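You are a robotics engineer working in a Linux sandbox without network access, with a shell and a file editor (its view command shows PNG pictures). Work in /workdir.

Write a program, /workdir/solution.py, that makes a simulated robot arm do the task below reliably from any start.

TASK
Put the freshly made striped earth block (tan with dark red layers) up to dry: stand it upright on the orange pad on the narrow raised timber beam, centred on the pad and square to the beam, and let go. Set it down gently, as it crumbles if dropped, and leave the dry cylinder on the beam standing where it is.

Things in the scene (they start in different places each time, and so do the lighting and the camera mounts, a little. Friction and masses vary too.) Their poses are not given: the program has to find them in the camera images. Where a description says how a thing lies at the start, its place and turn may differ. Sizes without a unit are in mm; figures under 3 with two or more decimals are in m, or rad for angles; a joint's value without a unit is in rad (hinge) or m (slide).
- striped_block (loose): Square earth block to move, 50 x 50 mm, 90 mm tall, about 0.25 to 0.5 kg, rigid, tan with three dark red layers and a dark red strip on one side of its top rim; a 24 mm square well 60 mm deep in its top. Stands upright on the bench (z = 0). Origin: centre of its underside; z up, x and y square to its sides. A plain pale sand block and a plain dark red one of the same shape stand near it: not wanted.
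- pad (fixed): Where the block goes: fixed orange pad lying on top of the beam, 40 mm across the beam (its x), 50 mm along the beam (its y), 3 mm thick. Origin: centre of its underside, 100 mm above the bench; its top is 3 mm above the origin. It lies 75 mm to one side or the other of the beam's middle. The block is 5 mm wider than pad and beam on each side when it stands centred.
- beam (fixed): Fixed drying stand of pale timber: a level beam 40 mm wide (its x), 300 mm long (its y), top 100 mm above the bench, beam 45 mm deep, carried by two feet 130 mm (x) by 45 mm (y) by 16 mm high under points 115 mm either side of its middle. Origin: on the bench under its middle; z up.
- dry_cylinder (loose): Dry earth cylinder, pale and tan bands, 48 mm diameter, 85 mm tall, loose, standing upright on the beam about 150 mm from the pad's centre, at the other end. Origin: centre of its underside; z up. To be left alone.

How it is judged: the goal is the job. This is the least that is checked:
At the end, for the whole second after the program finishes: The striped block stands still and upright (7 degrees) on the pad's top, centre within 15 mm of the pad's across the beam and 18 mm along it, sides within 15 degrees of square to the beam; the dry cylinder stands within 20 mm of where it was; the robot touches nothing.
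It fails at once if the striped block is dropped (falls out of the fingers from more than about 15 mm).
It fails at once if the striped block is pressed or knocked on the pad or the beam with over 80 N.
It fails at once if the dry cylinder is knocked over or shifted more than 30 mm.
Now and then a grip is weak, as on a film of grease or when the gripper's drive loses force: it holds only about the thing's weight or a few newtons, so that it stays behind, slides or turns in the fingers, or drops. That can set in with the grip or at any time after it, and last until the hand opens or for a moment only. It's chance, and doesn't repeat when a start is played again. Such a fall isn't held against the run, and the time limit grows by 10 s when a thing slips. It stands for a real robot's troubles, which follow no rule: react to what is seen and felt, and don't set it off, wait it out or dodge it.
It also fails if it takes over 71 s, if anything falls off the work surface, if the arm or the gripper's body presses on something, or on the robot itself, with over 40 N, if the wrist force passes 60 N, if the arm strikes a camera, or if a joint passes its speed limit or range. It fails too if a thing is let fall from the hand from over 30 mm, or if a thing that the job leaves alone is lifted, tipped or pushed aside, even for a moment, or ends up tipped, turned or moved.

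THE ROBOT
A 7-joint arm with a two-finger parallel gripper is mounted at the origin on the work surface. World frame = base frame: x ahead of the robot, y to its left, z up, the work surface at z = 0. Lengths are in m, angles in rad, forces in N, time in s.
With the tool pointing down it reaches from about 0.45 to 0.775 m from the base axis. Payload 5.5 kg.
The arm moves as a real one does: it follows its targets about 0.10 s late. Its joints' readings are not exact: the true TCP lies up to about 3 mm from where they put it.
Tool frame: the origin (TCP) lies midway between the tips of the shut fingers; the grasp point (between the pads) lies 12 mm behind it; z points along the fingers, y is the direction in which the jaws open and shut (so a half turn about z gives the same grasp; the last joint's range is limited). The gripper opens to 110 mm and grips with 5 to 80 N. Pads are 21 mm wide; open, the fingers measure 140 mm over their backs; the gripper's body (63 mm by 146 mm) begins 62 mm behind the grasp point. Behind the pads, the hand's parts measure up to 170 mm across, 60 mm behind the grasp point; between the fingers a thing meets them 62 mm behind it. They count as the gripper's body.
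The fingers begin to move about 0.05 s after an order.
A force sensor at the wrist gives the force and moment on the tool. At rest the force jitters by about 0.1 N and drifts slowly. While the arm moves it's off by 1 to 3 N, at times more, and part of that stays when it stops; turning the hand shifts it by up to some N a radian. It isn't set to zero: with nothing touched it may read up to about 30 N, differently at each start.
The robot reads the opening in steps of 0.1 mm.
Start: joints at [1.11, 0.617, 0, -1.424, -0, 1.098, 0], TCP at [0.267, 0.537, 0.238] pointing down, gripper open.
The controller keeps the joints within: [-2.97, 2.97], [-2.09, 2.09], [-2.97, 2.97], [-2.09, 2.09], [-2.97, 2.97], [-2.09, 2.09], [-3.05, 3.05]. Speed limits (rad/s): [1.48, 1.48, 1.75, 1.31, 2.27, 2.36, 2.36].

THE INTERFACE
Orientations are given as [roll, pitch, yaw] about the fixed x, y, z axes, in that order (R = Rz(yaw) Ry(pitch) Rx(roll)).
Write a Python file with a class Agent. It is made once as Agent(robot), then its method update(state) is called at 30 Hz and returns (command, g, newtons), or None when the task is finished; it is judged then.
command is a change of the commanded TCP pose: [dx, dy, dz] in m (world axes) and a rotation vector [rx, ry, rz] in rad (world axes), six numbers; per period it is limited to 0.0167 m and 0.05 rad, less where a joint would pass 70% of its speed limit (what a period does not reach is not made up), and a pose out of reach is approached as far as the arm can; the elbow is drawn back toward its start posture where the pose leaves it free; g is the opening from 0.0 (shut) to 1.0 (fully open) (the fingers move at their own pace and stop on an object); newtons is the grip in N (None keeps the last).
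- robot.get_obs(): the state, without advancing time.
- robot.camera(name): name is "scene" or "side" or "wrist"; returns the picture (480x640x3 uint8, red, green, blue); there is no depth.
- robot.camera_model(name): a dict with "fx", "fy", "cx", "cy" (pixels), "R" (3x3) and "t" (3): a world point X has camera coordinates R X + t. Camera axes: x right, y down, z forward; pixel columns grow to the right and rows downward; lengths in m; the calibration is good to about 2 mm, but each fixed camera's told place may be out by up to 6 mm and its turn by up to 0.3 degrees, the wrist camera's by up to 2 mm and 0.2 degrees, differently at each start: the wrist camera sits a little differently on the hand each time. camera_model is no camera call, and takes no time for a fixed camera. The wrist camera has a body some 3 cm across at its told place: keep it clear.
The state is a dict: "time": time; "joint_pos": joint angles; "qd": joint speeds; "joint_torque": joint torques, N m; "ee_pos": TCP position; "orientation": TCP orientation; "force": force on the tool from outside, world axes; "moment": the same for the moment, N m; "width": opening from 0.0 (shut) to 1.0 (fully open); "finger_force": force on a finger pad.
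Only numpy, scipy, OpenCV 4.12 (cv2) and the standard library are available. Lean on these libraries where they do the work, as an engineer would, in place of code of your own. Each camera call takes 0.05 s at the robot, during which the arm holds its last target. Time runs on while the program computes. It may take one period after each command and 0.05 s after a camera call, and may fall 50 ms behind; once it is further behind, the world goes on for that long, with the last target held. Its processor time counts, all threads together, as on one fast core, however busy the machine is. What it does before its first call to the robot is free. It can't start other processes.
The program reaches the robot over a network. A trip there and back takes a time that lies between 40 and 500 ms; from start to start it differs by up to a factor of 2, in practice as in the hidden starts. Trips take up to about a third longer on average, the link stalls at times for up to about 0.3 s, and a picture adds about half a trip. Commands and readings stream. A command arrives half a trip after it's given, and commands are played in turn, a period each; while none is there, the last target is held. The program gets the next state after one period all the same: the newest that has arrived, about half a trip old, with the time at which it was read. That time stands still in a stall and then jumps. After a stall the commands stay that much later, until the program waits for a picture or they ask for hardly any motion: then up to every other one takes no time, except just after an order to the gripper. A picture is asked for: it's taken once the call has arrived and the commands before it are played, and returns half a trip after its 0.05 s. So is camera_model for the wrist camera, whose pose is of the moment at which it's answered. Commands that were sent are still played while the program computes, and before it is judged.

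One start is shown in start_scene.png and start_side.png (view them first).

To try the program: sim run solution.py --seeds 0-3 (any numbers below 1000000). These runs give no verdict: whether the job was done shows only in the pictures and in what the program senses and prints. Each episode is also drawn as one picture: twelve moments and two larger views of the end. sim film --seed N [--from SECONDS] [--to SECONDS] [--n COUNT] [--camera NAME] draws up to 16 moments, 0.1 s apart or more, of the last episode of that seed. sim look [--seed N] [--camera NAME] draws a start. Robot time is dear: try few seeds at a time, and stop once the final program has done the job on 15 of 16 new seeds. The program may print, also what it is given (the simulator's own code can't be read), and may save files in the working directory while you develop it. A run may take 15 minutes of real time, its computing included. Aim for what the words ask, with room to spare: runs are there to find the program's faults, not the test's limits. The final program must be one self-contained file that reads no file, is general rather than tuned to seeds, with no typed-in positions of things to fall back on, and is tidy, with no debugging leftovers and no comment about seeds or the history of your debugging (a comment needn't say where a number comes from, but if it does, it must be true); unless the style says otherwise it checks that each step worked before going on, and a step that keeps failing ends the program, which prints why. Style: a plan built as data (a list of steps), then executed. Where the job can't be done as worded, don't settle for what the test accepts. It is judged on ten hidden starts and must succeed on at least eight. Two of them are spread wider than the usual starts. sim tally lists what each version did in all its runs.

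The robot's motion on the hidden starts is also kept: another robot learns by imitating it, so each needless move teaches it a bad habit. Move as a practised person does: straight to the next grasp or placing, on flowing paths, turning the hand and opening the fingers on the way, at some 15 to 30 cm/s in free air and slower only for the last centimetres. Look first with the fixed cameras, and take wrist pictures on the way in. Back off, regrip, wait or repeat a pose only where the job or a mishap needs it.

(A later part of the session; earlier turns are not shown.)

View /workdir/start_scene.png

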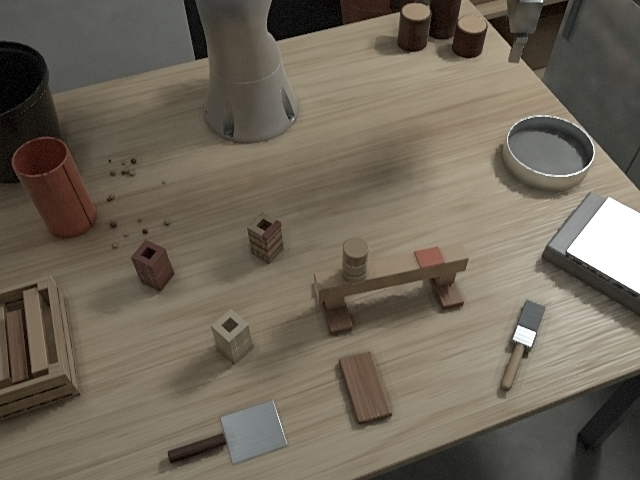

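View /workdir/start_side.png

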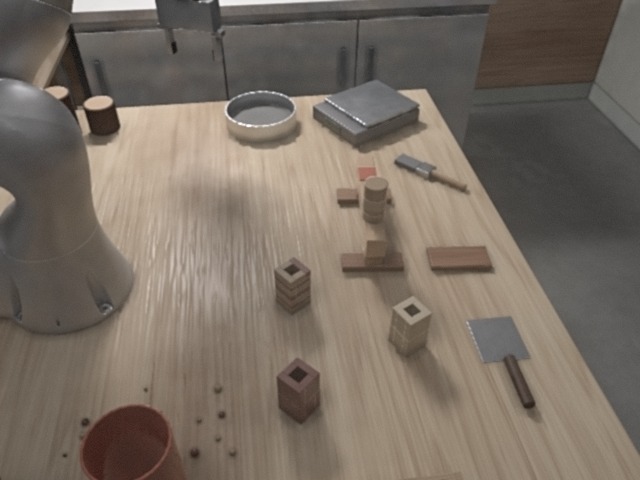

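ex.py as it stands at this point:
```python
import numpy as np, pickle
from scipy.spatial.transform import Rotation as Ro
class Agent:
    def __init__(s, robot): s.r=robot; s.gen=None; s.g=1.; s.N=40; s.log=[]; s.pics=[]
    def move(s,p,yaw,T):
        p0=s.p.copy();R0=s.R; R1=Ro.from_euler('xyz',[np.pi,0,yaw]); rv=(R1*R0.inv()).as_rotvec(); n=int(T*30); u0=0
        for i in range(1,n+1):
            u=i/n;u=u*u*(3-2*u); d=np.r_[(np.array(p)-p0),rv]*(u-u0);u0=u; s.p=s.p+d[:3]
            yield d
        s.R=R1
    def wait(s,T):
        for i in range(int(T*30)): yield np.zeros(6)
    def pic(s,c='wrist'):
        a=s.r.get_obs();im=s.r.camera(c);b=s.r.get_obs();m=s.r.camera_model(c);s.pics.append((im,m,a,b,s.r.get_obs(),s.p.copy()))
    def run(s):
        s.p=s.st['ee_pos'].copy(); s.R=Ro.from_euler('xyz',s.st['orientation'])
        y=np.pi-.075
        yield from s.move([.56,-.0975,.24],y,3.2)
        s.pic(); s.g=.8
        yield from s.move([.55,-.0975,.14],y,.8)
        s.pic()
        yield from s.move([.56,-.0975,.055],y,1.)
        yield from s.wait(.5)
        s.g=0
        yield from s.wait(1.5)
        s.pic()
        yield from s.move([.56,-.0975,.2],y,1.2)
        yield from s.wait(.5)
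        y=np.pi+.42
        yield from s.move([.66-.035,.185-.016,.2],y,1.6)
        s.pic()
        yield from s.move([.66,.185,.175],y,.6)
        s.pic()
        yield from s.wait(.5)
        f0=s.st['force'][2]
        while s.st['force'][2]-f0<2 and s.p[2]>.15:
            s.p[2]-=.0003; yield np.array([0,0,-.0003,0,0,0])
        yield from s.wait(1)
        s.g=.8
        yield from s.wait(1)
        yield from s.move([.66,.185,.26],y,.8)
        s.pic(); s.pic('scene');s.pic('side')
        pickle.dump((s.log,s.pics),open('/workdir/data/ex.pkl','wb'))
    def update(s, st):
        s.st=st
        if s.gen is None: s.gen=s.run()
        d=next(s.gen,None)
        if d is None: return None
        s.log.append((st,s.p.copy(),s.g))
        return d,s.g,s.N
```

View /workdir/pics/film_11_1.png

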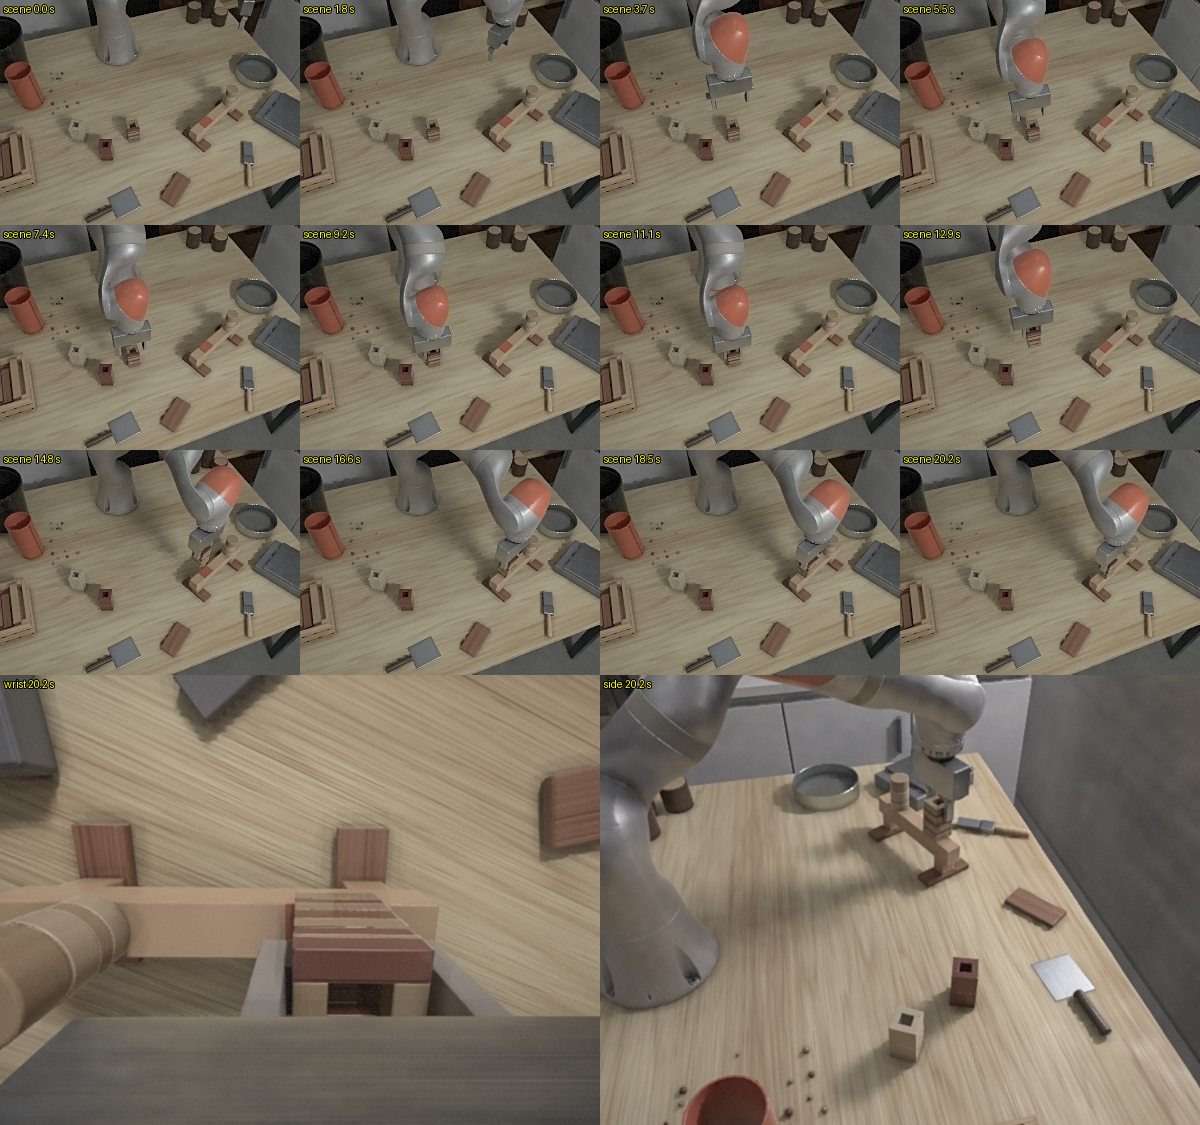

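```bash
cd /workdir; sed -i 's/f0=s.st\[.force.\]\[2\]/f0=s.st["force"][2]; s.N=15; pickle.dump((s.log,s.pics),open("\/workdir\/data\/ex.pkl","wb")); yield from s.move([.66,.185,.162],y,.6)/; s/\.0003/.00015/g' ex.py
sim run ex.py --seeds 1
python -c "
import pickle,cv2,numpy as np
np.set_printoptions(precision=4,suppress=True,linewidth=200)
L,P=pickle.load(open('data/ex.pkl','rb'))
I=[p[0][:,:,::-1] for p in P]
cv2.imwrite('m.png',np.vstack([np.hstack(I[i:i+3]) for i in (0,3)]))
from scipy.spatial.transform import Rotation as Ro
for im,m,a,b,c,p in P[:6]:
  R=Ro.from_euler('xyz',c['orientation']).as_matrix();C=-np.array(m['R']).T@m['t']
  print(a['time'],b['time'],c['time'],p,b['ee_pos'],c['ee_pos'],b['qd'],R.T@(C-c['ee_pos']),Ro.from_matrix(np.array(m['R'])@R).as_rotvec())
for i,(s,p,g) in enumerate(L):
  if i%3==0: print(i,'%.2f'%s['time'],p,s['ee_pos'],s['force'].round(1),s['moment'].round(2),g,'%.1f %.1f'%(s['width']*110,s['finger_force']))
"
```

View /workdir/m.png

```text
seed 1: ran (26.53 s)
  peaks (forces smoothed over 0.04 s; joint_speed as a share of its limit): {'wrist_N': 30.57, 'joint_speed': 0.37}
seed 1 drawn, picture: /workdir/pics/film_12_1.png
1 run
2.9667 3.7333 4.2167 [ 0.56   -0.0975  0.24  ] [ 0.56   -0.0975  0.24  ] [ 0.56   -0.0975  0.24  ] [-0.0012 -0.0004  0.0022  0.0001 -0.0007  0.002   0.002 ] [-0.0664  0.024  -0.1371] [ 0.206  -0.2059  1.5608]
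5.0167 5.775 6.25 [ 0.55   -0.0975  0.14  ] [ 0.55   -0.0975  0.14  ] [ 0.55   -0.0975  0.14  ] [-0.0005  0.0019  0.0019  0.0012 -0.0005 -0.0016  0.0015] [-0.0664  0.024  -0.1371] [ 0.206  -0.2059  1.5608]
9.25 10.0167 10.5 [ 0.56   -0.0975  0.055 ] [ 0.56   -0.0976  0.055 ] [ 0.56   -0.0976  0.055 ] [ 0.0007 -0.0015  0.0004 -0.0006 -0.001   0.0006  0.0031] [-0.0664  0.024  -0.1371] [ 0.206  -0.2059  1.5608]
13.8 14.5667 15.0417 [0.625 0.169 0.2  ] [0.6249 0.169  0.1999] [0.6249 0.169  0.1999] [ 0.0019 -0.0006 -0.0022  0.0007  0.0012 -0.0003 -0.0001] [-0.0664  0.024  -0.1371] [ 0.206  -0.2059  1.5608]
15.6417 16.4167 16.8917 [0.66  0.185 0.175] [0.6599 0.185  0.1749] [0.6599 0.185  0.1749] [ 0.0004 -0.0011 -0.0018  0.002   0.0011  0.0018  0.0001] [-0.0664  0.024  -0.1371] [ 0.206  -0.2059  1.5608]
22.225 23.0 23.4833 [0.66  0.185 0.26 ] [0.66  0.185 0.26 ] [0.66  0.185 0.26 ] [-0.001   0.0003  0.0001  0.0014 -0.0003  0.0007  0.0001] [-0.0664  0.024  -0.1371] [ 0.206  -0.2059  1.5608]
0 0.00 [0.2669 0.5372 0.2375] [0.2668 0.5374 0.2375] [ 0.8 -5.  -2.3] [ 0.   -0.04  0.07] 1.0 109.9 0.0
3 0.00 [0.2683 0.5342 0.2375] [0.2668 0.5374 0.2375] [ 0.8 -5.  -2.3] [ 0.   -0.04  0.07] 1.0 109.9 0.0
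6 0.00 [0.2713 0.5278 0.2375] [0.2668 0.5374 0.2375] [ 0.8 -5.  -2.3] [ 0.   -0.04  0.07] 1.0 109.9 0.0
9 0.07 [0.2757 0.5182 0.2376] [0.2668 0.5374 0.2375] [ 0.8 -5.  -2.3] [ 0.   -0.03  0.07] 1.0 109.9 0.0
12 0.16 [0.2815 0.5057 0.2376] [0.2668 0.5374 0.2375] [ 0.8 -4.9 -2.3] [ 0.   -0.03  0.07] 1.0 109.9 0.0
15 0.27 [0.2885 0.4904 0.2377] [0.2668 0.5374 0.2375] [ 0.8 -4.9 -2.3] [-0.   -0.03  0.06] 1.0 109.9 0.0
18 0.37 [0.2967 0.4727 0.2378] [0.2671 0.5368 0.2375] [ 0.4 -4.4 -2.3] [ 0.05 -0.01  0.07] 1.0 109.9 0.0
21 0.46 [0.3059 0.4527 0.2378] [0.2683 0.534  0.2375] [ 0.1 -4.1 -2.2] [ 0.05 -0.01  0.07] 1.0 109.9 0.0
24 0.57 [0.3161 0.4307 0.2379] [0.2715 0.5273 0.2375] [ 0.9 -3.5 -1.6] [ 0.05 -0.01  0.07] 1.0 109.9 0.0
27 0.67 [0.3271 0.4069 0.238 ] [0.2759 0.5177 0.2376] [-0.1 -4.  -3.1] [ 0.05 -0.01  0.07] 1.0 109.9 0.0
30 0.77 [0.3388 0.3816 0.2381] [0.2817 0.5052 0.2376] [ 0.5 -3.7 -2.8] [ 0.04 -0.01  0.07] 1.0 109.9 0.0
33 0.87 [0.3511 0.3549 0.2382] [0.2888 0.49   0.2377] [ 0.1 -4.2 -2.9] [ 0.04 -0.01  0.07] 1.0 109.9 0.0
36 0.97 [0.3639 0.3272 0.2383] [0.297  0.4724 0.2378] [ 1.  -4.2 -2.6] [ 0.03 -0.01  0.08] 1.0 109.9 0.0
39 1.07 [0.3771 0.2986 0.2384] [0.3063 0.4524 0.2379] [-0.8 -4.7 -2.1] [ 0.03 -0.02  0.08] 1.0 109.9 0.0
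42 1.16 [0.3906 0.2694 0.2386] [0.3156 0.4324 0.238 ] [-0.8 -5.3 -3.7] [ 0.02 -0.02  0.08] 1.0 109.9 0.0
45 1.27 [0.4042 0.2398 0.2387] [0.3275 0.4067 0.2381] [ 0.6 -4.  -1.9] [ 0.02 -0.02  0.08] 1.0 109.9 0.0
48 1.37 [0.418  0.2101 0.2388] [0.3386 0.3827 0.2382] [ 0.8 -3.8 -1.3] [ 0.04 -0.    0.08] 1.0 109.9 0.0
51 1.46 [0.4317 0.1804 0.2389] [0.3495 0.3592 0.2382] [ 0.9 -3.4 -3.3] [ 0.02 -0.02  0.08] 1.0 109.9 0.0
54 1.57 [0.4452 0.151  0.239 ] [0.3633 0.3295 0.2384] [-0.3 -4.2 -2.7] [ 0.01 -0.03  0.08] 1.0 109.9 0.0
57 1.66 [0.4586 0.1222 0.2391] [0.3753 0.3034 0.2385] [-0.6 -3.4 -3. ] [ 0.   -0.03  0.08] 1.0 109.9 0.0
60 1.77 [0.4715 0.0942 0.2392] [0.3899 0.2719 0.2386] [-1.2 -4.4 -1.9] [-0.   -0.04  0.08] 1.0 109.9 0.0
63 1.87 [0.484  0.0671 0.2394] [0.4035 0.2424 0.2387] [-0.6 -4.8  0.7] [-0.01 -0.04  0.08] 1.0 109.9 0.0
66 1.97 [0.4959 0.0413 0.2395] [0.4173 0.2128 0.2388] [-0.4 -4.  -1.9] [-0.02 -0.03  0.08] 1.0 109.9 0.0
69 2.07 [0.5071 0.017  0.2396] [0.4309 0.1831 0.2389] [-0.5 -4.7 -2.3] [-0.02 -0.04  0.09] 1.0 109.9 0.0
72 2.16 [ 0.5176 -0.0056  0.2396] [0.4433 0.1562 0.239 ] [ 0.8 -4.3 -3. ] [-0.02 -0.04  0.08] 1.0 109.9 0.0
75 2.27 [ 0.5271 -0.0263  0.2397] [0.4577 0.125  0.2391] [ 0.8 -5.3 -1.5] [-0.03 -0.05  0.09] 1.0 109.9 0.0
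78 2.36 [ 0.5357 -0.0448  0.2398] [0.4696 0.0992 0.2392] [-0.6 -5.1 -1.6] [-0.02 -0.05  0.09] 1.0 109.9 0.0
81 2.47 [ 0.5431 -0.0609  0.2399] [0.4832 0.0698 0.2394] [-0.4 -6.  -2.3] [-0.04 -0.05  0.08] 1.0 109.9 0.0
84 2.57 [ 0.5493 -0.0744  0.2399] [0.4951 0.0439 0.2395] [-0.5 -4.9 -3.2] [-0.04 -0.05  0.09] 1.0 109.9 0.0
87 2.67 [ 0.5542 -0.085   0.24  ] [0.5063 0.0195 0.2396] [-0.5 -5.2 -0.8] [-0.04 -0.06  0.09] 1.0 109.9 0.0
90 2.77 [ 0.5577 -0.0925  0.24  ] [ 0.5168 -0.0033  0.2397] [-1.4 -5.4 -1.6] [-0.05 -0.04  0.08] 1.0 109.9 0.0
93 2.87 [ 0.5596 -0.0967  0.24  ] [ 0.5264 -0.0242  0.2397] [-0.5 -4.7 -2.5] [-0.05 -0.05  0.08] 1.0 109.9 0.0
96 2.97 [ 0.5599 -0.0975  0.2395] [ 0.5349 -0.0429  0.2398] [-1.6 -5.6 -2.2] [-0.06 -0.05  0.08] 0.8 109.9 0.0
99 4.32 [ 0.5593 -0.0975  0.2326] [ 0.56   -0.0975  0.24  ] [-1.  -4.9 -2.4] [-0.03 -0.04  0.09] 0.8 109.9 0.0
102 4.42 [ 0.5579 -0.0975  0.2194] [ 0.56   -0.0975  0.24  ] [-1.  -4.9 -2.3] [-0.02 -0.04  0.08] 0.8 109.9 0.0
105 4.52 [ 0.5562 -0.0975  0.2024] [ 0.56   -0.0975  0.24  ] [-1.  -4.9 -2.4] [-0.03 -0.03  0.08] 0.8 109.9 0.0
108 4.61 [ 0.5544 -0.0975  0.1838] [ 0.56   -0.0975  0.24  ] [-1.1 -4.8 -2.5] [-0.03 -0.04  0.09] 0.8 109.9 0.0
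111 4.71 [ 0.5526 -0.0975  0.1659] [ 0.56   -0.0975  0.24  ] [-1.1 -5.  -2.4] [-0.03 -0.04  0.08] 0.8 109.9 0.0
114 4.82 [ 0.5511 -0.0975  0.1512] [ 0.5599 -0.0975  0.2386] [-1.  -4.8 -0.9] [-0.04 -0.05  0.08] 0.8 95.7 0.0
117 4.92 [ 0.5502 -0.0975  0.142 ] [ 0.5593 -0.0975  0.2315] [-1.2 -4.9 -1. ] [-0.03 -0.03  0.09] 0.8 89.0 0.0
120 5.02 [ 0.55   -0.0975  0.1397] [ 0.5581 -0.0975  0.2187] [-1.4 -5.8 -0.5] [-0.02 -0.03  0.09] 0.8 88.1 0.0
123 6.35 [ 0.5505 -0.0975  0.1359] [ 0.55   -0.0975  0.14  ] [-1.2 -5.2 -2.2] [-0.03 -0.03  0.08] 0.8 88.0 0.0
126 6.44 [ 0.5514 -0.0975  0.1283] [ 0.55   -0.0975  0.14  ] [-1.2 -5.1 -2.2] [-0.03 -0.03  0.08] 0.8 88.0 0.0
129 6.55 [ 0.5526 -0.0975  0.118 ] [ 0.55   -0.0975  0.14  ] [-1.2 -5.1 -2.1] [-0.03 -0.03  0.08] 0.8 88.0 0.0
132 6.65 [ 0.554  -0.0975  0.1059] [ 0.55   -0.0975  0.14  ] [-1.3 -5.1 -2.2] [-0.02 -0.03  0.09] 0.8 88.0 0.0
135 6.75 [ 0.5555 -0.0975  0.0933] [ 0.55   -0.0975  0.14  ] [-1.2 -5.  -2. ] [-0.03 -0.03  0.09] 0.8 88.0 0.0
138 6.84 [ 0.557  -0.0975  0.0809] [ 0.5501 -0.0975  0.1394] [-1.4 -4.9 -1.8] [-0.03 -0.03  0.08] 0.8 88.0 0.0
141 6.95 [ 0.5582 -0.0975  0.0699] [ 0.5506 -0.0975  0.1356] [-1.9 -4.9 -1.1] [-0.02 -0.03  0.09] 0.8 88.0 0.0
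144 7.05 [ 0.5593 -0.0975  0.0613] [ 0.5515 -0.0975  0.1285] [-0.8 -5.1 -1.8] [-0.03 -0.02  0.09] 0.8 88.0 0.0
147 7.15 [ 0.5599 -0.0975  0.0561] [ 0.5526 -0.0975  0.1185] [-1.5 -4.  -1.5] [-0.03 -0.03  0.08] 0.8 88.0 0.0
150 7.25 [ 0.56   -0.0975  0.055 ] [ 0.554  -0.0975  0.1069] [-1.2 -5.4 -2.2] [-0.03 -0.03  0.09] 0.8 88.0 0.0
153 7.35 [ 0.56   -0.0975  0.055 ] [ 0.5554 -0.0975  0.0943] [-2.1 -5.5 -1.8] [-0.02 -0.03  0.09] 0.8 88.0 0.0
156 7.44 [ 0.56   -0.0975  0.055 ] [ 0.5567 -0.0975  0.0831] [-1.2 -4.8 -1.8] [-0.03 -0.03  0.09] 0.8 88.0 0.0
159 7.55 [ 0.56   -0.0975  0.055 ] [ 0.5581 -0.0975  0.0711] [-1.5 -5.7 -2.6] [-0.03 -0.04  0.09] 0.8 88.0 0.0
162 7.65 [ 0.56   -0.0975  0.055 ] [ 0.5591 -0.0975  0.0624] [-1.3 -5.6 -2.8] [-0.03 -0.04  0.09] 0.8 88.0 0.0
165 7.75 [ 0.56   -0.0975  0.055 ] [ 0.5596 -0.0975  0.057 ] [-1.2 -5.7 -2.6] [-0.03 -0.04  0.09] 0 88.0 0.0
168 7.85 [ 0.56   -0.0975  0.055 ] [ 0.5599 -0.0975  0.0553] [-1.3 -4.9 -2.4] [-0.02 -0.03  0.09] 0 88.0 0.0
171 7.95 [ 0.56   -0.0975  0.055 ] [ 0.56   -0.0975  0.055 ] [-1.  -5.1 -2.1] [-0.03 -0.03  0.08] 0 88.0 0.0
174 8.05 [ 0.56   -0.0975  0.055 ] [ 0.56   -0.0975  0.055 ] [-1.1 -5.  -2.1] [-0.03 -0.03  0.08] 0 88.0 0.0
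177 8.15 [ 0.56   -0.0975  0.055 ] [ 0.56   -0.0975  0.055 ] [-1.1 -5.1 -2.1] [-0.03 -0.03  0.08] 0 88.0 0.0
180 8.25 [ 0.56   -0.0975  0.055 ] [ 0.56   -0.0975  0.055 ] [-1.1 -5.2 -2.1] [-0.03 -0.03  0.09] 0 88.0 0.0
183 8.35 [ 0.56   -0.0975  0.055 ] [ 0.56   -0.0975  0.055 ] [-1.1 -5.2 -2.1] [-0.03 -0.03  0.09] 0 73.8 0.0
186 8.45 [ 0.56   -0.0975  0.055 ] [ 0.56   -0.0975  0.055 ] [-0.9 -5.1 -2.3] [ 0.04 -0.04  0.09] 0 49.7 39.8
189 8.55 [ 0.56   -0.0975  0.055 ] [ 0.56   -0.0975  0.055 ] [-0.9 -5.2 -1.9] [ 0.02 -0.05  0.09] 0 49.7 39.8
192 8.65 [ 0.56   -0.0975  0.055 ] [ 0.56   -0.0975  0.055 ] [-1.  -5.2 -2. ] [ 0.02 -0.04  0.09] 0 49.7 39.8
195 8.74 [ 0.56   -0.0975  0.055 ] [ 0.56   -0.0975  0.055 ] [-1.  -5.3 -1.9] [ 0.02 -0.04  0.09] 0 49.7 39.8
198 8.85 [ 0.56   -0.0975  0.055 ] [ 0.56   -0.0975  0.055 ] [-1.  -5.2 -1.9] [ 0.02 -0.04  0.09] 0 49.7 39.8
201 8.94 [ 0.56   -0.0975  0.055 ] [ 0.56   -0.0975  0.055 ] [-1.1 -5.3 -1.7] [ 0.02 -0.03  0.09] 0 49.7 39.8
204 9.05 [ 0.56   -0.0975  0.055 ] [ 0.56   -0.0975  0.055 ] [-1.1 -5.2 -1.7] [ 0.03 -0.03  0.09] 0 49.7 39.8
207 9.15 [ 0.56   -0.0975  0.055 ] [ 0.56   -0.0975  0.055 ] [-1.  -5.2 -1.7] [ 0.03 -0.02  0.09] 0 49.7 39.8
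210 9.25 [ 0.56   -0.0975  0.0553] [ 0.56   -0.0975  0.055 ] [-1.  -5.1 -1.8] [ 0.03 -0.02  0.09] 0 49.7 39.8
213 10.60 [ 0.56   -0.0975  0.06  ] [ 0.56   -0.0976  0.055 ] [-1.2 -6.1 -1.4] [-0.17  0.02  0.09] 0 49.7 39.8
216 10.70 [ 0.56   -0.0975  0.0693] [ 0.56   -0.0976  0.055 ] [-1.3 -6.  -1.3] [-0.16  0.02  0.09] 0 49.7 39.8
219 10.80 [ 0.56   -0.0975  0.0823] [ 0.56   -0.0976  0.055 ] [-1.3 -6.  -1.5] [-0.16  0.03  0.09] 0 49.7 39.8
222 10.89 [ 0.56   -0.0975  0.0981] [ 0.56   -0.0976  0.055 ] [-1.3 -5.9 -1.5] [-0.16  0.02  0.1 ] 0 49.7 39.8
225 11.00 [ 0.56   -0.0975  0.1155] [ 0.56   -0.0976  0.055 ] [-1.2 -6.1 -1.8] [-0.17  0.02  0.09] 0 49.7 39.8
228 11.10 [ 0.56   -0.0975  0.1335] [ 0.5599 -0.0974  0.0559] [-1.2 -5.2 -5.9] [-0.03 -0.05  0.08] 0 49.7 39.8
231 11.20 [ 0.56   -0.0975  0.1513] [ 0.5598 -0.0975  0.0606] [-1.2 -4.9 -5.9] [-0.03 -0.05  0.09] 0 49.7 39.8
234 11.30 [ 0.56   -0.0975  0.1677] [ 0.5598 -0.0975  0.0698] [-1.5 -4.5 -6. ] [-0.03 -0.04  0.09] 0 49.7 39.8
237 11.40 [ 0.56   -0.0975  0.1817] [ 0.5599 -0.0975  0.082 ] [-0.6 -5.3 -7.1] [-0.02 -0.04  0.09] 0 49.7 39.8
240 11.49 [ 0.56   -0.0975  0.1924] [ 0.5599 -0.0975  0.0956] [-1.1 -5.4 -6.2] [-0.03 -0.04  0.09] 0 49.7 39.8
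243 11.60 [ 0.56   -0.0975  0.1987] [ 0.56   -0.0975  0.114 ] [-2.2 -5.  -5.4] [-0.03 -0.06  0.08] 0 49.7 39.8
246 11.70 [ 0.56   -0.0975  0.2   ] [ 0.56   -0.0975  0.1319] [-1.6 -5.2 -6.1] [-0.03 -0.05  0.08] 0 49.7 39.8
249 11.80 [ 0.56   -0.0975  0.2   ] [ 0.5601 -0.0975  0.1495] [-0.7 -4.5 -4.7] [-0.02 -0.04  0.09] 0 49.7 39.8
252 11.90 [ 0.56   -0.0975  0.2   ] [ 0.5601 -0.0975  0.1659] [-1.3 -4.6 -3.4] [-0.03 -0.05  0.08] 0 49.7 39.8
255 12.00 [ 0.56   -0.0975  0.2   ] [ 0.5601 -0.0975  0.18  ] [-0.3 -5.9 -4.8] [-0.03 -0.05  0.08] 0 49.7 39.8
258 12.10 [ 0.56   -0.0975  0.2   ] [ 0.5601 -0.0975  0.1909] [-0.3 -4.5 -5. ] [-0.02 -0.05  0.09] 0 49.7 39.8
261 12.20 [ 0.5601 -0.0972  0.2   ] [ 0.5601 -0.0975  0.1974] [-1.1 -4.8 -3.5] [-0.03 -0.05  0.09] 0 49.7 39.8
264 12.30 [ 0.5613 -0.0923  0.2   ] [ 0.56   -0.0975  0.1995] [-1.  -5.  -4.6] [-0.02 -0.04  0.08] 0 49.7 39.8
267 12.39 [ 0.5637 -0.0821  0.2   ] [ 0.56   -0.0975  0.1998] [-1.  -5.2 -5.1] [-0.02 -0.05  0.08] 0 49.7 39.8
270 12.50 [ 0.5673 -0.0676  0.2   ] [ 0.5599 -0.0975  0.1999] [-1.1 -5.  -5.1] [-0.03 -0.05  0.09] 0 49.7 39.8
273 12.60 [ 0.5717 -0.0494  0.2   ] [ 0.5599 -0.0975  0.1999] [-1.2 -5.2 -5. ] [-0.03 -0.05  0.08] 0 49.7 39.8
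276 12.70 [ 0.5769 -0.0284  0.2   ] [ 0.5599 -0.0975  0.1999] [-1.2 -5.1 -4.9] [-0.03 -0.04  0.09] 0 49.7 39.8
279 12.80 [ 0.5825 -0.0053  0.2   ] [ 0.5601 -0.0967  0.1999] [-1.3 -6.4 -5. ] [-0.11 -0.02  0.09] 0 49.7 39.8
282 12.90 [0.5884 0.0191 0.2   ] [ 0.5613 -0.0921  0.1999] [-0.4 -6.4 -4.8] [-0.13 -0.02  0.09] 0 49.7 39.8
285 13.00 [0.5945 0.0441 0.2   ] [ 0.5636 -0.0825  0.1999] [-1.5 -7.2 -4.2] [-0.11 -0.02  0.09] 0 49.7 39.8
288 13.09 [0.6005 0.0688 0.2   ] [ 0.5668 -0.0698  0.1999] [-1.4 -4.9 -5. ] [-0.11 -0.03  0.09] 0 49.7 39.8
291 13.20 [0.6063 0.0924 0.2   ] [ 0.5715 -0.0507  0.1999] [-1.2 -5.9 -4.1] [-0.08 -0.03  0.09] 0 49.7 39.8
294 13.30 [0.6116 0.1142 0.2   ] [ 0.5766 -0.03    0.1999] [-0.2 -4.9 -4.7] [-0.07 -0.04  0.09] 0 49.7 39.8
297 13.40 [0.6163 0.1334 0.2   ] [ 0.5822 -0.0072  0.1999] [-1.  -6.1 -5.4] [-0.05 -0.04  0.1 ] 0 49.7 39.8
300 13.50 [0.6202 0.1493 0.2   ] [0.5881 0.0171 0.1999] [-1.6 -5.4 -5.2] [-0.03 -0.05  0.09] 0 49.7 39.8
303 13.60 [0.623  0.1609 0.2   ] [0.5942 0.0419 0.1999] [-1.  -6.5 -5.4] [-0.02 -0.05  0.09] 0 49.7 39.8
306 13.69 [0.6247 0.1677 0.2   ] [0.5997 0.0644 0.1999] [ 0.  -6.  -5.9] [ 0.01 -0.05  0.09] 0 49.7 39.8
309 13.80 [0.6253 0.1691 0.1998] [0.6059 0.0901 0.1999] [-0.2 -6.3 -5.4] [ 0.03 -0.06  0.09] 0 49.7 39.8
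312 15.14 [0.6294 0.171  0.1968] [0.6249 0.169  0.1999] [-0.3 -5.5 -5.1] [-0.   -0.05  0.09] 0 49.7 39.8
315 15.24 [0.6368 0.1744 0.1916] [0.6249 0.169  0.1999] [-0.3 -5.4 -5.1] [-0.   -0.05  0.09] 0 49.7 39.8
318 15.34 [0.6454 0.1783 0.1854] [0.6249 0.169  0.1999] [-0.3 -5.5 -5.2] [-0.01 -0.05  0.09] 0 49.7 39.8
321 15.44 [0.6534 0.182  0.1797] [0.6249 0.169  0.1999] [-0.3 -5.5 -4.9] [-0.01 -0.05  0.09] 0 49.7 39.8
324 15.54 [0.6588 0.1845 0.1759] [0.6249 0.169  0.1999] [-0.6 -5.6 -5. ] [-0.01 -0.03  0.09] 0 49.7 39.8
327 15.64 [0.66  0.185 0.175] [0.6259 0.1694 0.1992] [-1.7 -6.  -4.6] [-0.04  0.03  0.1 ] 0 49.7 39.8
330 16.99 [0.66  0.185 0.175] [0.6599 0.185  0.1749] [-0.4 -5.4 -5. ] [-0.   -0.05  0.09] 0 49.7 39.8
333 17.08 [0.66  0.185 0.175] [0.6599 0.185  0.1749] [-0.5 -5.5 -4.9] [-0.01 -0.05  0.09] 0 49.7 39.8
336 17.19 [0.66  0.185 0.175] [0.6599 0.185  0.1749] [-0.4 -5.3 -5. ] [ 0.01 -0.04  0.08] 0 49.7 39.8
339 17.29 [0.66  0.185 0.175] [0.6599 0.185  0.1749] [-0.4 -5.5 -5. ] [-0.   -0.04  0.08] 0 49.7 39.8
342 17.39 [0.66   0.185  0.1749] [0.6599 0.185  0.1749] [-0.4 -5.5 -4.9] [-0.   -0.04  0.09] 0 49.7 39.8
345 17.49 [0.66   0.185  0.1734] [0.6599 0.185  0.1749] [-0.3 -5.4 -5. ] [-0.   -0.04  0.09] 0 49.7 39.8
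348 17.59 [0.66   0.185  0.1706] [0.6599 0.185  0.1749] [-0.4 -5.3 -4.9] [-0.   -0.05  0.09] 0 49.7 39.8
351 17.68 [0.66   0.185  0.1674] [0.6599 0.185  0.1749] [-0.6 -5.4 -5. ] [ 0.   -0.05  0.08] 0 49.7 39.8
354 17.79 [0.66   0.185  0.1645] [0.6599 0.185  0.1749] [-0.4 -5.4 -5. ] [-0.01 -0.05  0.08] 0 49.7 39.8
357 17.89 [0.66   0.185  0.1624] [0.6599 0.185  0.1749] [-0.5 -5.3 -4.8] [-0.   -0.05  0.09] 0 49.9 14.9
360 17.99 [0.66   0.185  0.1618] [0.6599 0.185  0.1746] [-0.4 -5.3 -4.6] [-0.   -0.04  0.09] 0 49.9 14.9
363 18.09 [0.66   0.185  0.1614] [0.66  0.185 0.173] [ 0.  -5.6 -4.5] [-0.   -0.05  0.1 ] 0 49.9 14.9
366 18.19 [0.66   0.185  0.1609] [0.6599 0.185  0.1704] [ 0.  -5.3 -4.4] [-0.01 -0.05  0.09] 0 49.9 14.9
369 18.29 [0.66   0.185  0.1605] [0.6599 0.185  0.1673] [-0.2 -5.3 -5.1] [ 0.   -0.04  0.09] 0 49.9 14.9
372 18.39 [0.66  0.185 0.16 ] [0.6599 0.185  0.1644] [ 0.2 -5.5 -5.2] [ 0.   -0.05  0.09] 0 49.9 14.9
375 18.48 [0.66   0.185  0.1596] [0.6599 0.185  0.1626] [-0.5 -5.4 -5.1] [-0.   -0.04  0.09] 0 49.9 14.9
378 18.59 [0.66   0.185  0.1591] [0.6599 0.185  0.1618] [-0.4 -5.2 -5. ] [ 0.   -0.04  0.09] 0 49.9 14.9
381 18.68 [0.66   0.185  0.1587] [0.6599 0.185  0.1613] [-0.2 -5.5 -4.8] [-0.   -0.04  0.09] 0 49.9 14.9
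384 18.79 [0.66   0.185  0.1582] [0.6599 0.185  0.1608] [-0.4 -5.3 -4.9] [-0.01 -0.05  0.09] 0 49.9 14.9
387 18.88 [0.66   0.185  0.1578] [0.6599 0.185  0.1604] [-0.2 -5.5 -4.7] [ 0.   -0.04  0.09] 0 49.9 14.9
390 18.99 [0.66   0.185  0.1573] [0.6599 0.185  0.1599] [-0.2 -5.3 -4.9] [-0.   -0.05  0.09] 0 49.9 14.9
393 19.09 [0.66   0.185  0.1569] [0.6599 0.185  0.1595] [-0.3 -5.5 -4.9] [-0.   -0.04  0.09] 0 49.9 14.9
396 19.19 [0.66   0.185  0.1564] [0.6599 0.185  0.159 ] [-0.3 -5.5 -4.9] [-0.   -0.05  0.09] 0 49.9 14.9
399 19.29 [0.66  0.185 0.156] [0.6599 0.185  0.1586] [-0.1 -5.4 -5. ] [-0.01 -0.04  0.09] 0 49.9 14.9
402 19.39 [0.66   0.185  0.1555] [0.6599 0.185  0.1581] [-0.1 -5.6 -5. ] [ 0.   -0.04  0.09] 0 49.9 14.9
405 19.49 [0.66   0.185  0.1555] [0.66   0.185  0.1579] [-1.3 -6.1  3.2] [-0.01  0.31  0.11] 0 49.9 14.9
408 19.58 [0.66   0.185  0.1555] [0.6601 0.185  0.1578] [-3.1 -6.8 10.8] [-0.03  0.75  0.14] 0 49.8 14.9
411 19.69 [0.66   0.185  0.1555] [0.6602 0.185  0.1576] [-3.2 -7.9 16.2] [-0.26  0.65  0.1 ] 0 49.8 14.9
414 19.79 [0.66   0.185  0.1555] [0.6604 0.185  0.1575] [-2.8 -8.3 21.4] [-0.46  0.59  0.07] 0 49.8 14.9
417 19.89 [0.66   0.185  0.1555] [0.6606 0.185  0.1572] [-2.4 -7.6 23.8] [-0.28  0.52  0.06] 0 49.8 15.0
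420 19.99 [0.66   0.185  0.1555] [0.6607 0.1851 0.157 ] [-3.2 -7.6 28.2] [-0.3   0.56  0.03] 0 49.8 15.0
423 20.09 [0.66   0.185  0.1555] [0.6607 0.1851 0.157 ] [-2.5 -8.2 26.5] [-0.41  0.39  0.02] 0 49.8 15.0
426 20.19 [0.66   0.185  0.1555] [0.6607 0.1851 0.1569] [-3.  -7.5 27. ] [-0.3   0.5   0.02] 0 49.8 15.0
429 20.29 [0.66   0.185  0.1555] [0.6607 0.1851 0.1569] [-3.  -7.4 27.2] [-0.3   0.49  0.02] 0 49.8 15.0
432 20.39 [0.66   0.185  0.1555] [0.6607 0.1851 0.1569] [-2.9 -7.6 27.4] [-0.3   0.5   0.03] 0 49.8 15.0
435 20.48 [0.66   0.185  0.1555] [0.6607 0.1851 0.1569] [-3.  -7.5 27.2] [-0.3   0.5   0.03] 0.8 49.8 15.0
438 20.59 [0.66   0.185  0.1555] [0.6607 0.1851 0.1569] [-2.9 -7.6 27.2] [-0.3   0.5   0.03] 0.8 49.8 15.0
441 20.69 [0.66   0.185  0.1555] [0.6607 0.1851 0.1569] [-2.9 -7.6 27.1] [-0.31  0.49  0.03] 0.8 49.8 15.0
444 20.79 [0.66   0.185  0.1555] [0.6607 0.1851 0.1569] [-2.9 -7.4 27.2] [-0.3   0.49  0.02] 0.8 49.8 15.0
447 20.88 [0.66   0.185  0.1555] [0.6607 0.1851 0.1569] [-2.9 -7.5 27.1] [-0.3   0.5   0.02] 0.8 49.8 15.0
450 20.99 [0.66   0.185  0.1555] [0.6605 0.1851 0.1565] [-0.3 -5.4 -3.2] [-0.   -0.03  0.09] 0.8 54.6 0.0
453 21.09 [0.66   0.185  0.1555] [0.66   0.185  0.1556] [-0.3 -5.5 -2.3] [-0.02 -0.04  0.09] 0.8 81.5 0.0
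456 21.18 [0.66   0.185  0.1555] [0.66   0.185  0.1556] [-0.3 -5.5 -2.2] [-0.01 -0.03  0.09] 0.8 87.1 0.0
459 21.28 [0.66   0.185  0.1555] [0.66   0.185  0.1556] [-0.2 -5.5 -2.1] [-0.02 -0.04  0.09] 0.8 87.8 0.0
462 21.39 [0.66   0.185  0.1555] [0.66   0.185  0.1556] [-0.3 -5.5 -2.2] [-0.01 -0.03  0.09] 0.8 88.0 0.0
465 21.49 [0.66  0.185 0.16 ] [0.66   0.185  0.1555] [-0.3 -5.4 -2.2] [-0.02 -0.03  0.09] 0.8 88.0 0.0
468 21.59 [0.66   0.185  0.1719] [0.66   0.185  0.1556] [-0.1 -5.4 -2.1] [-0.01 -0.04  0.09] 0.8 88.0 0.0
471 21.69 [0.66   0.185  0.1886] [0.66   0.185  0.1556] [-0.3 -5.3 -2.1] [-0.01 -0.04  0.09] 0.8 88.0 0.0
474 21.79 [0.66   0.185  0.2078] [0.66   0.185  0.1556] [-0.2 -5.3 -2.2] [-0.02 -0.03  0.09] 0.8 88.0 0.0
477 21.89 [0.66  0.185 0.227] [0.66   0.185  0.1556] [-0.2 -5.5 -2.2] [-0.01 -0.03  0.09] 0.8 88.0 0.0
480 21.99 [0.66   0.185  0.2437] [0.6599 0.185  0.1559] [-0.3 -5.6 -3.1] [-0.01 -0.04  0.09] 0.8 88.0 0.0
483 22.09 [0.66   0.185  0.2555] [0.6598 0.185  0.1604] [ 0.1 -5.1 -3.9] [-0.01 -0.04  0.09] 0.8 88.0 0.0
486 22.19 [0.66  0.185 0.26 ] [0.6599 0.185  0.1715] [-0.2 -5.  -3.8] [-0.01 -0.03  0.09] 0.8 88.0 0.0
```

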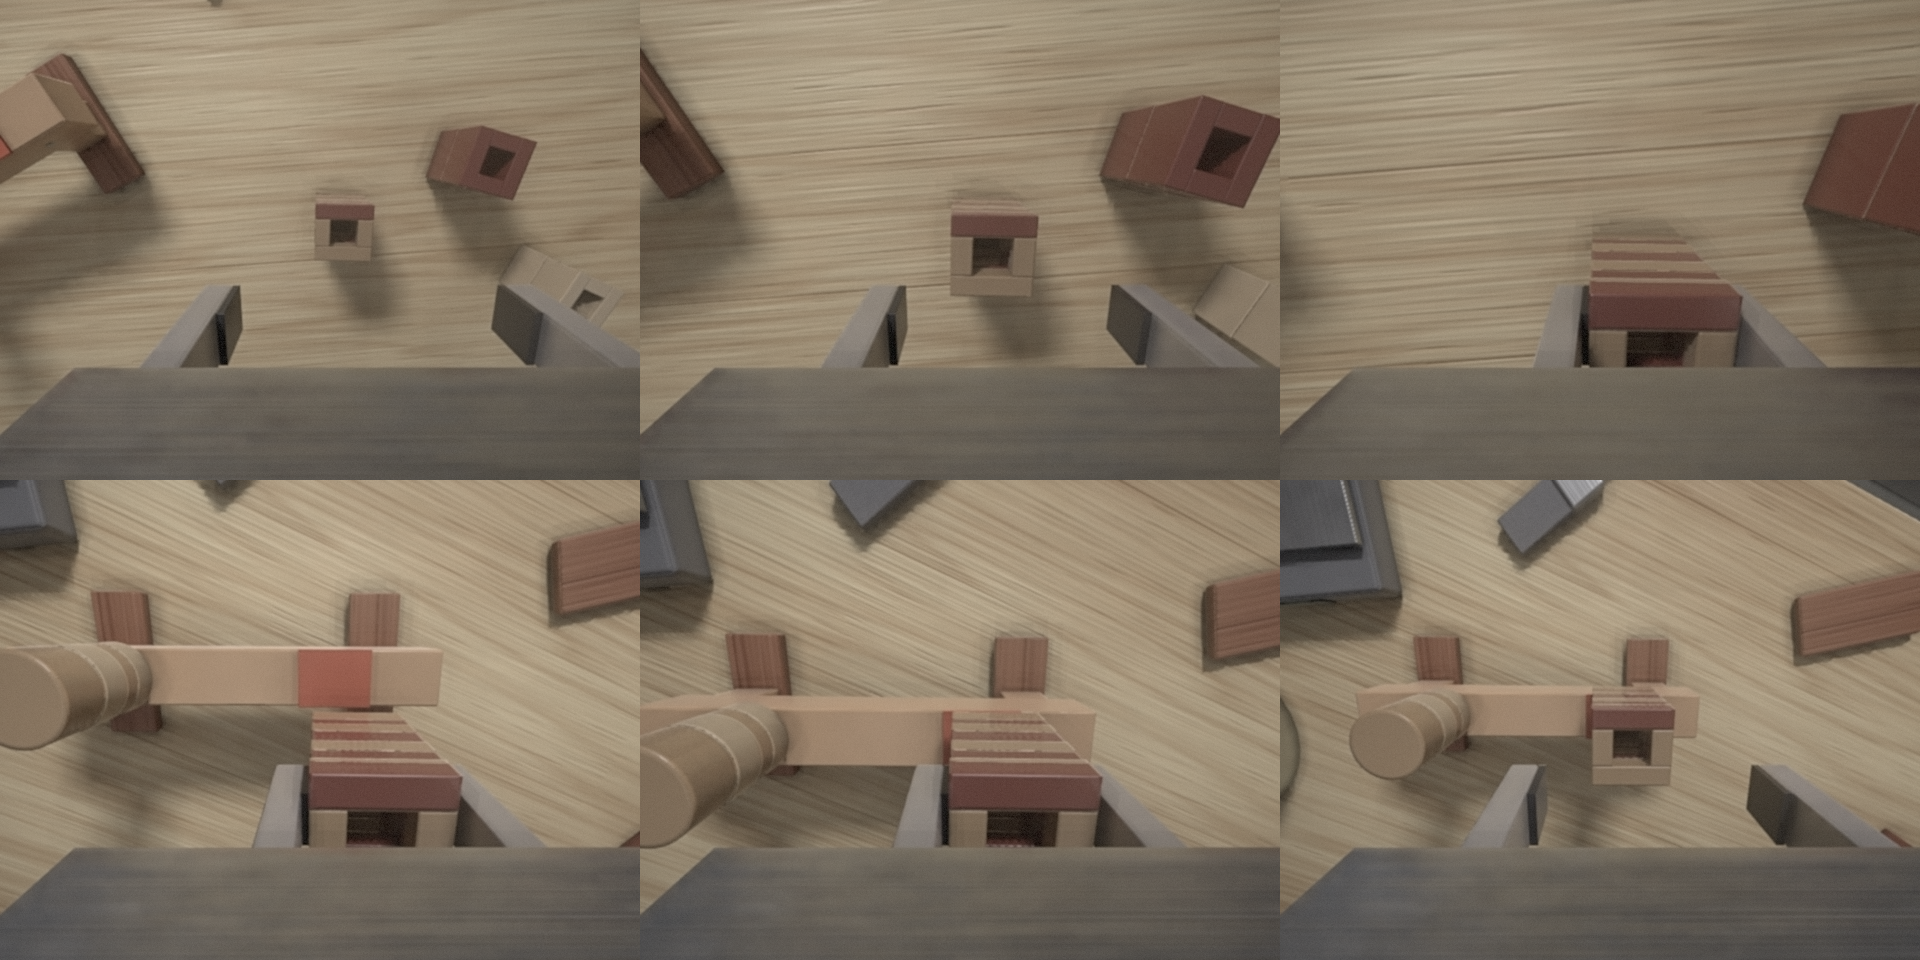

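```bash
cd /workdir; cat > t2.py <<'E'
import pickle,cv2,numpy as np,glob
L,P=pickle.load(open('data/ex.pkl','rb'))
def face(img,m,o,u,v,nu,nv,res=.0002):
    K=np.array([[m['fx'],0,m['cx']],[0,m['fy'],m['cy']],[0,0,1]]);R=np.array(m['R']);t=np.array(m['t'])
    H=K@np.column_stack([R@u*res,R@v*res,R@o+t])
    return cv2.warpPerspective(img,H,(nu,nv),flags=cv2.INTER_CUBIC|cv2.WARP_INVERSE_MAP)[...,::-1].copy()
y=-.075;ex=np.array([np.cos(y),np.sin(y),0]);ey=np.array([-np.sin(y),np.cos(y),0]);ez=np.array([0,0,1.])
c=np.array([.56,-.0975,0])
out=[]
for k in (1,2):
  out.append(face(P[k][0],P[k][1],c+.09*ez-.05*ey-.06*ex,ey,ex,500,600))
for dx in (.025,.028):
  out.append(face(P[2][0],P[2][1],c+dx*ex-.05*ey+.105*ez,ey,-ez,500,600))
d=pickle.load(open(sorted(glob.glob('data/c*'))[0],'rb'))
o2=[face(*d['side'],c-.03*ey-.05*ex+.105*ez,ex,-ez,500,600),face(*d['scene'],c+.026*ex-.05*ey+.105*ez,ey,-ez,500,600),face(*P[7][:2],np.array([.66,.185,.103])-.05*np.array([.913,.408,0])-.025*np.array([-.408,.913,0])+.105*ez,np.array([.913,.408,0]),-ez,500,600),np.zeros((600,500,3),np.uint8)]
for o in out+o2:
  for r in range(25,600,50): cv2.line(o,(0,r),(40,r),(255,0,0),1)
cv2.imwrite('m.png',np.vstack([np.hstack(out),np.hstack(o2)]))
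E
python t2.py
```

View /workdir/m.png

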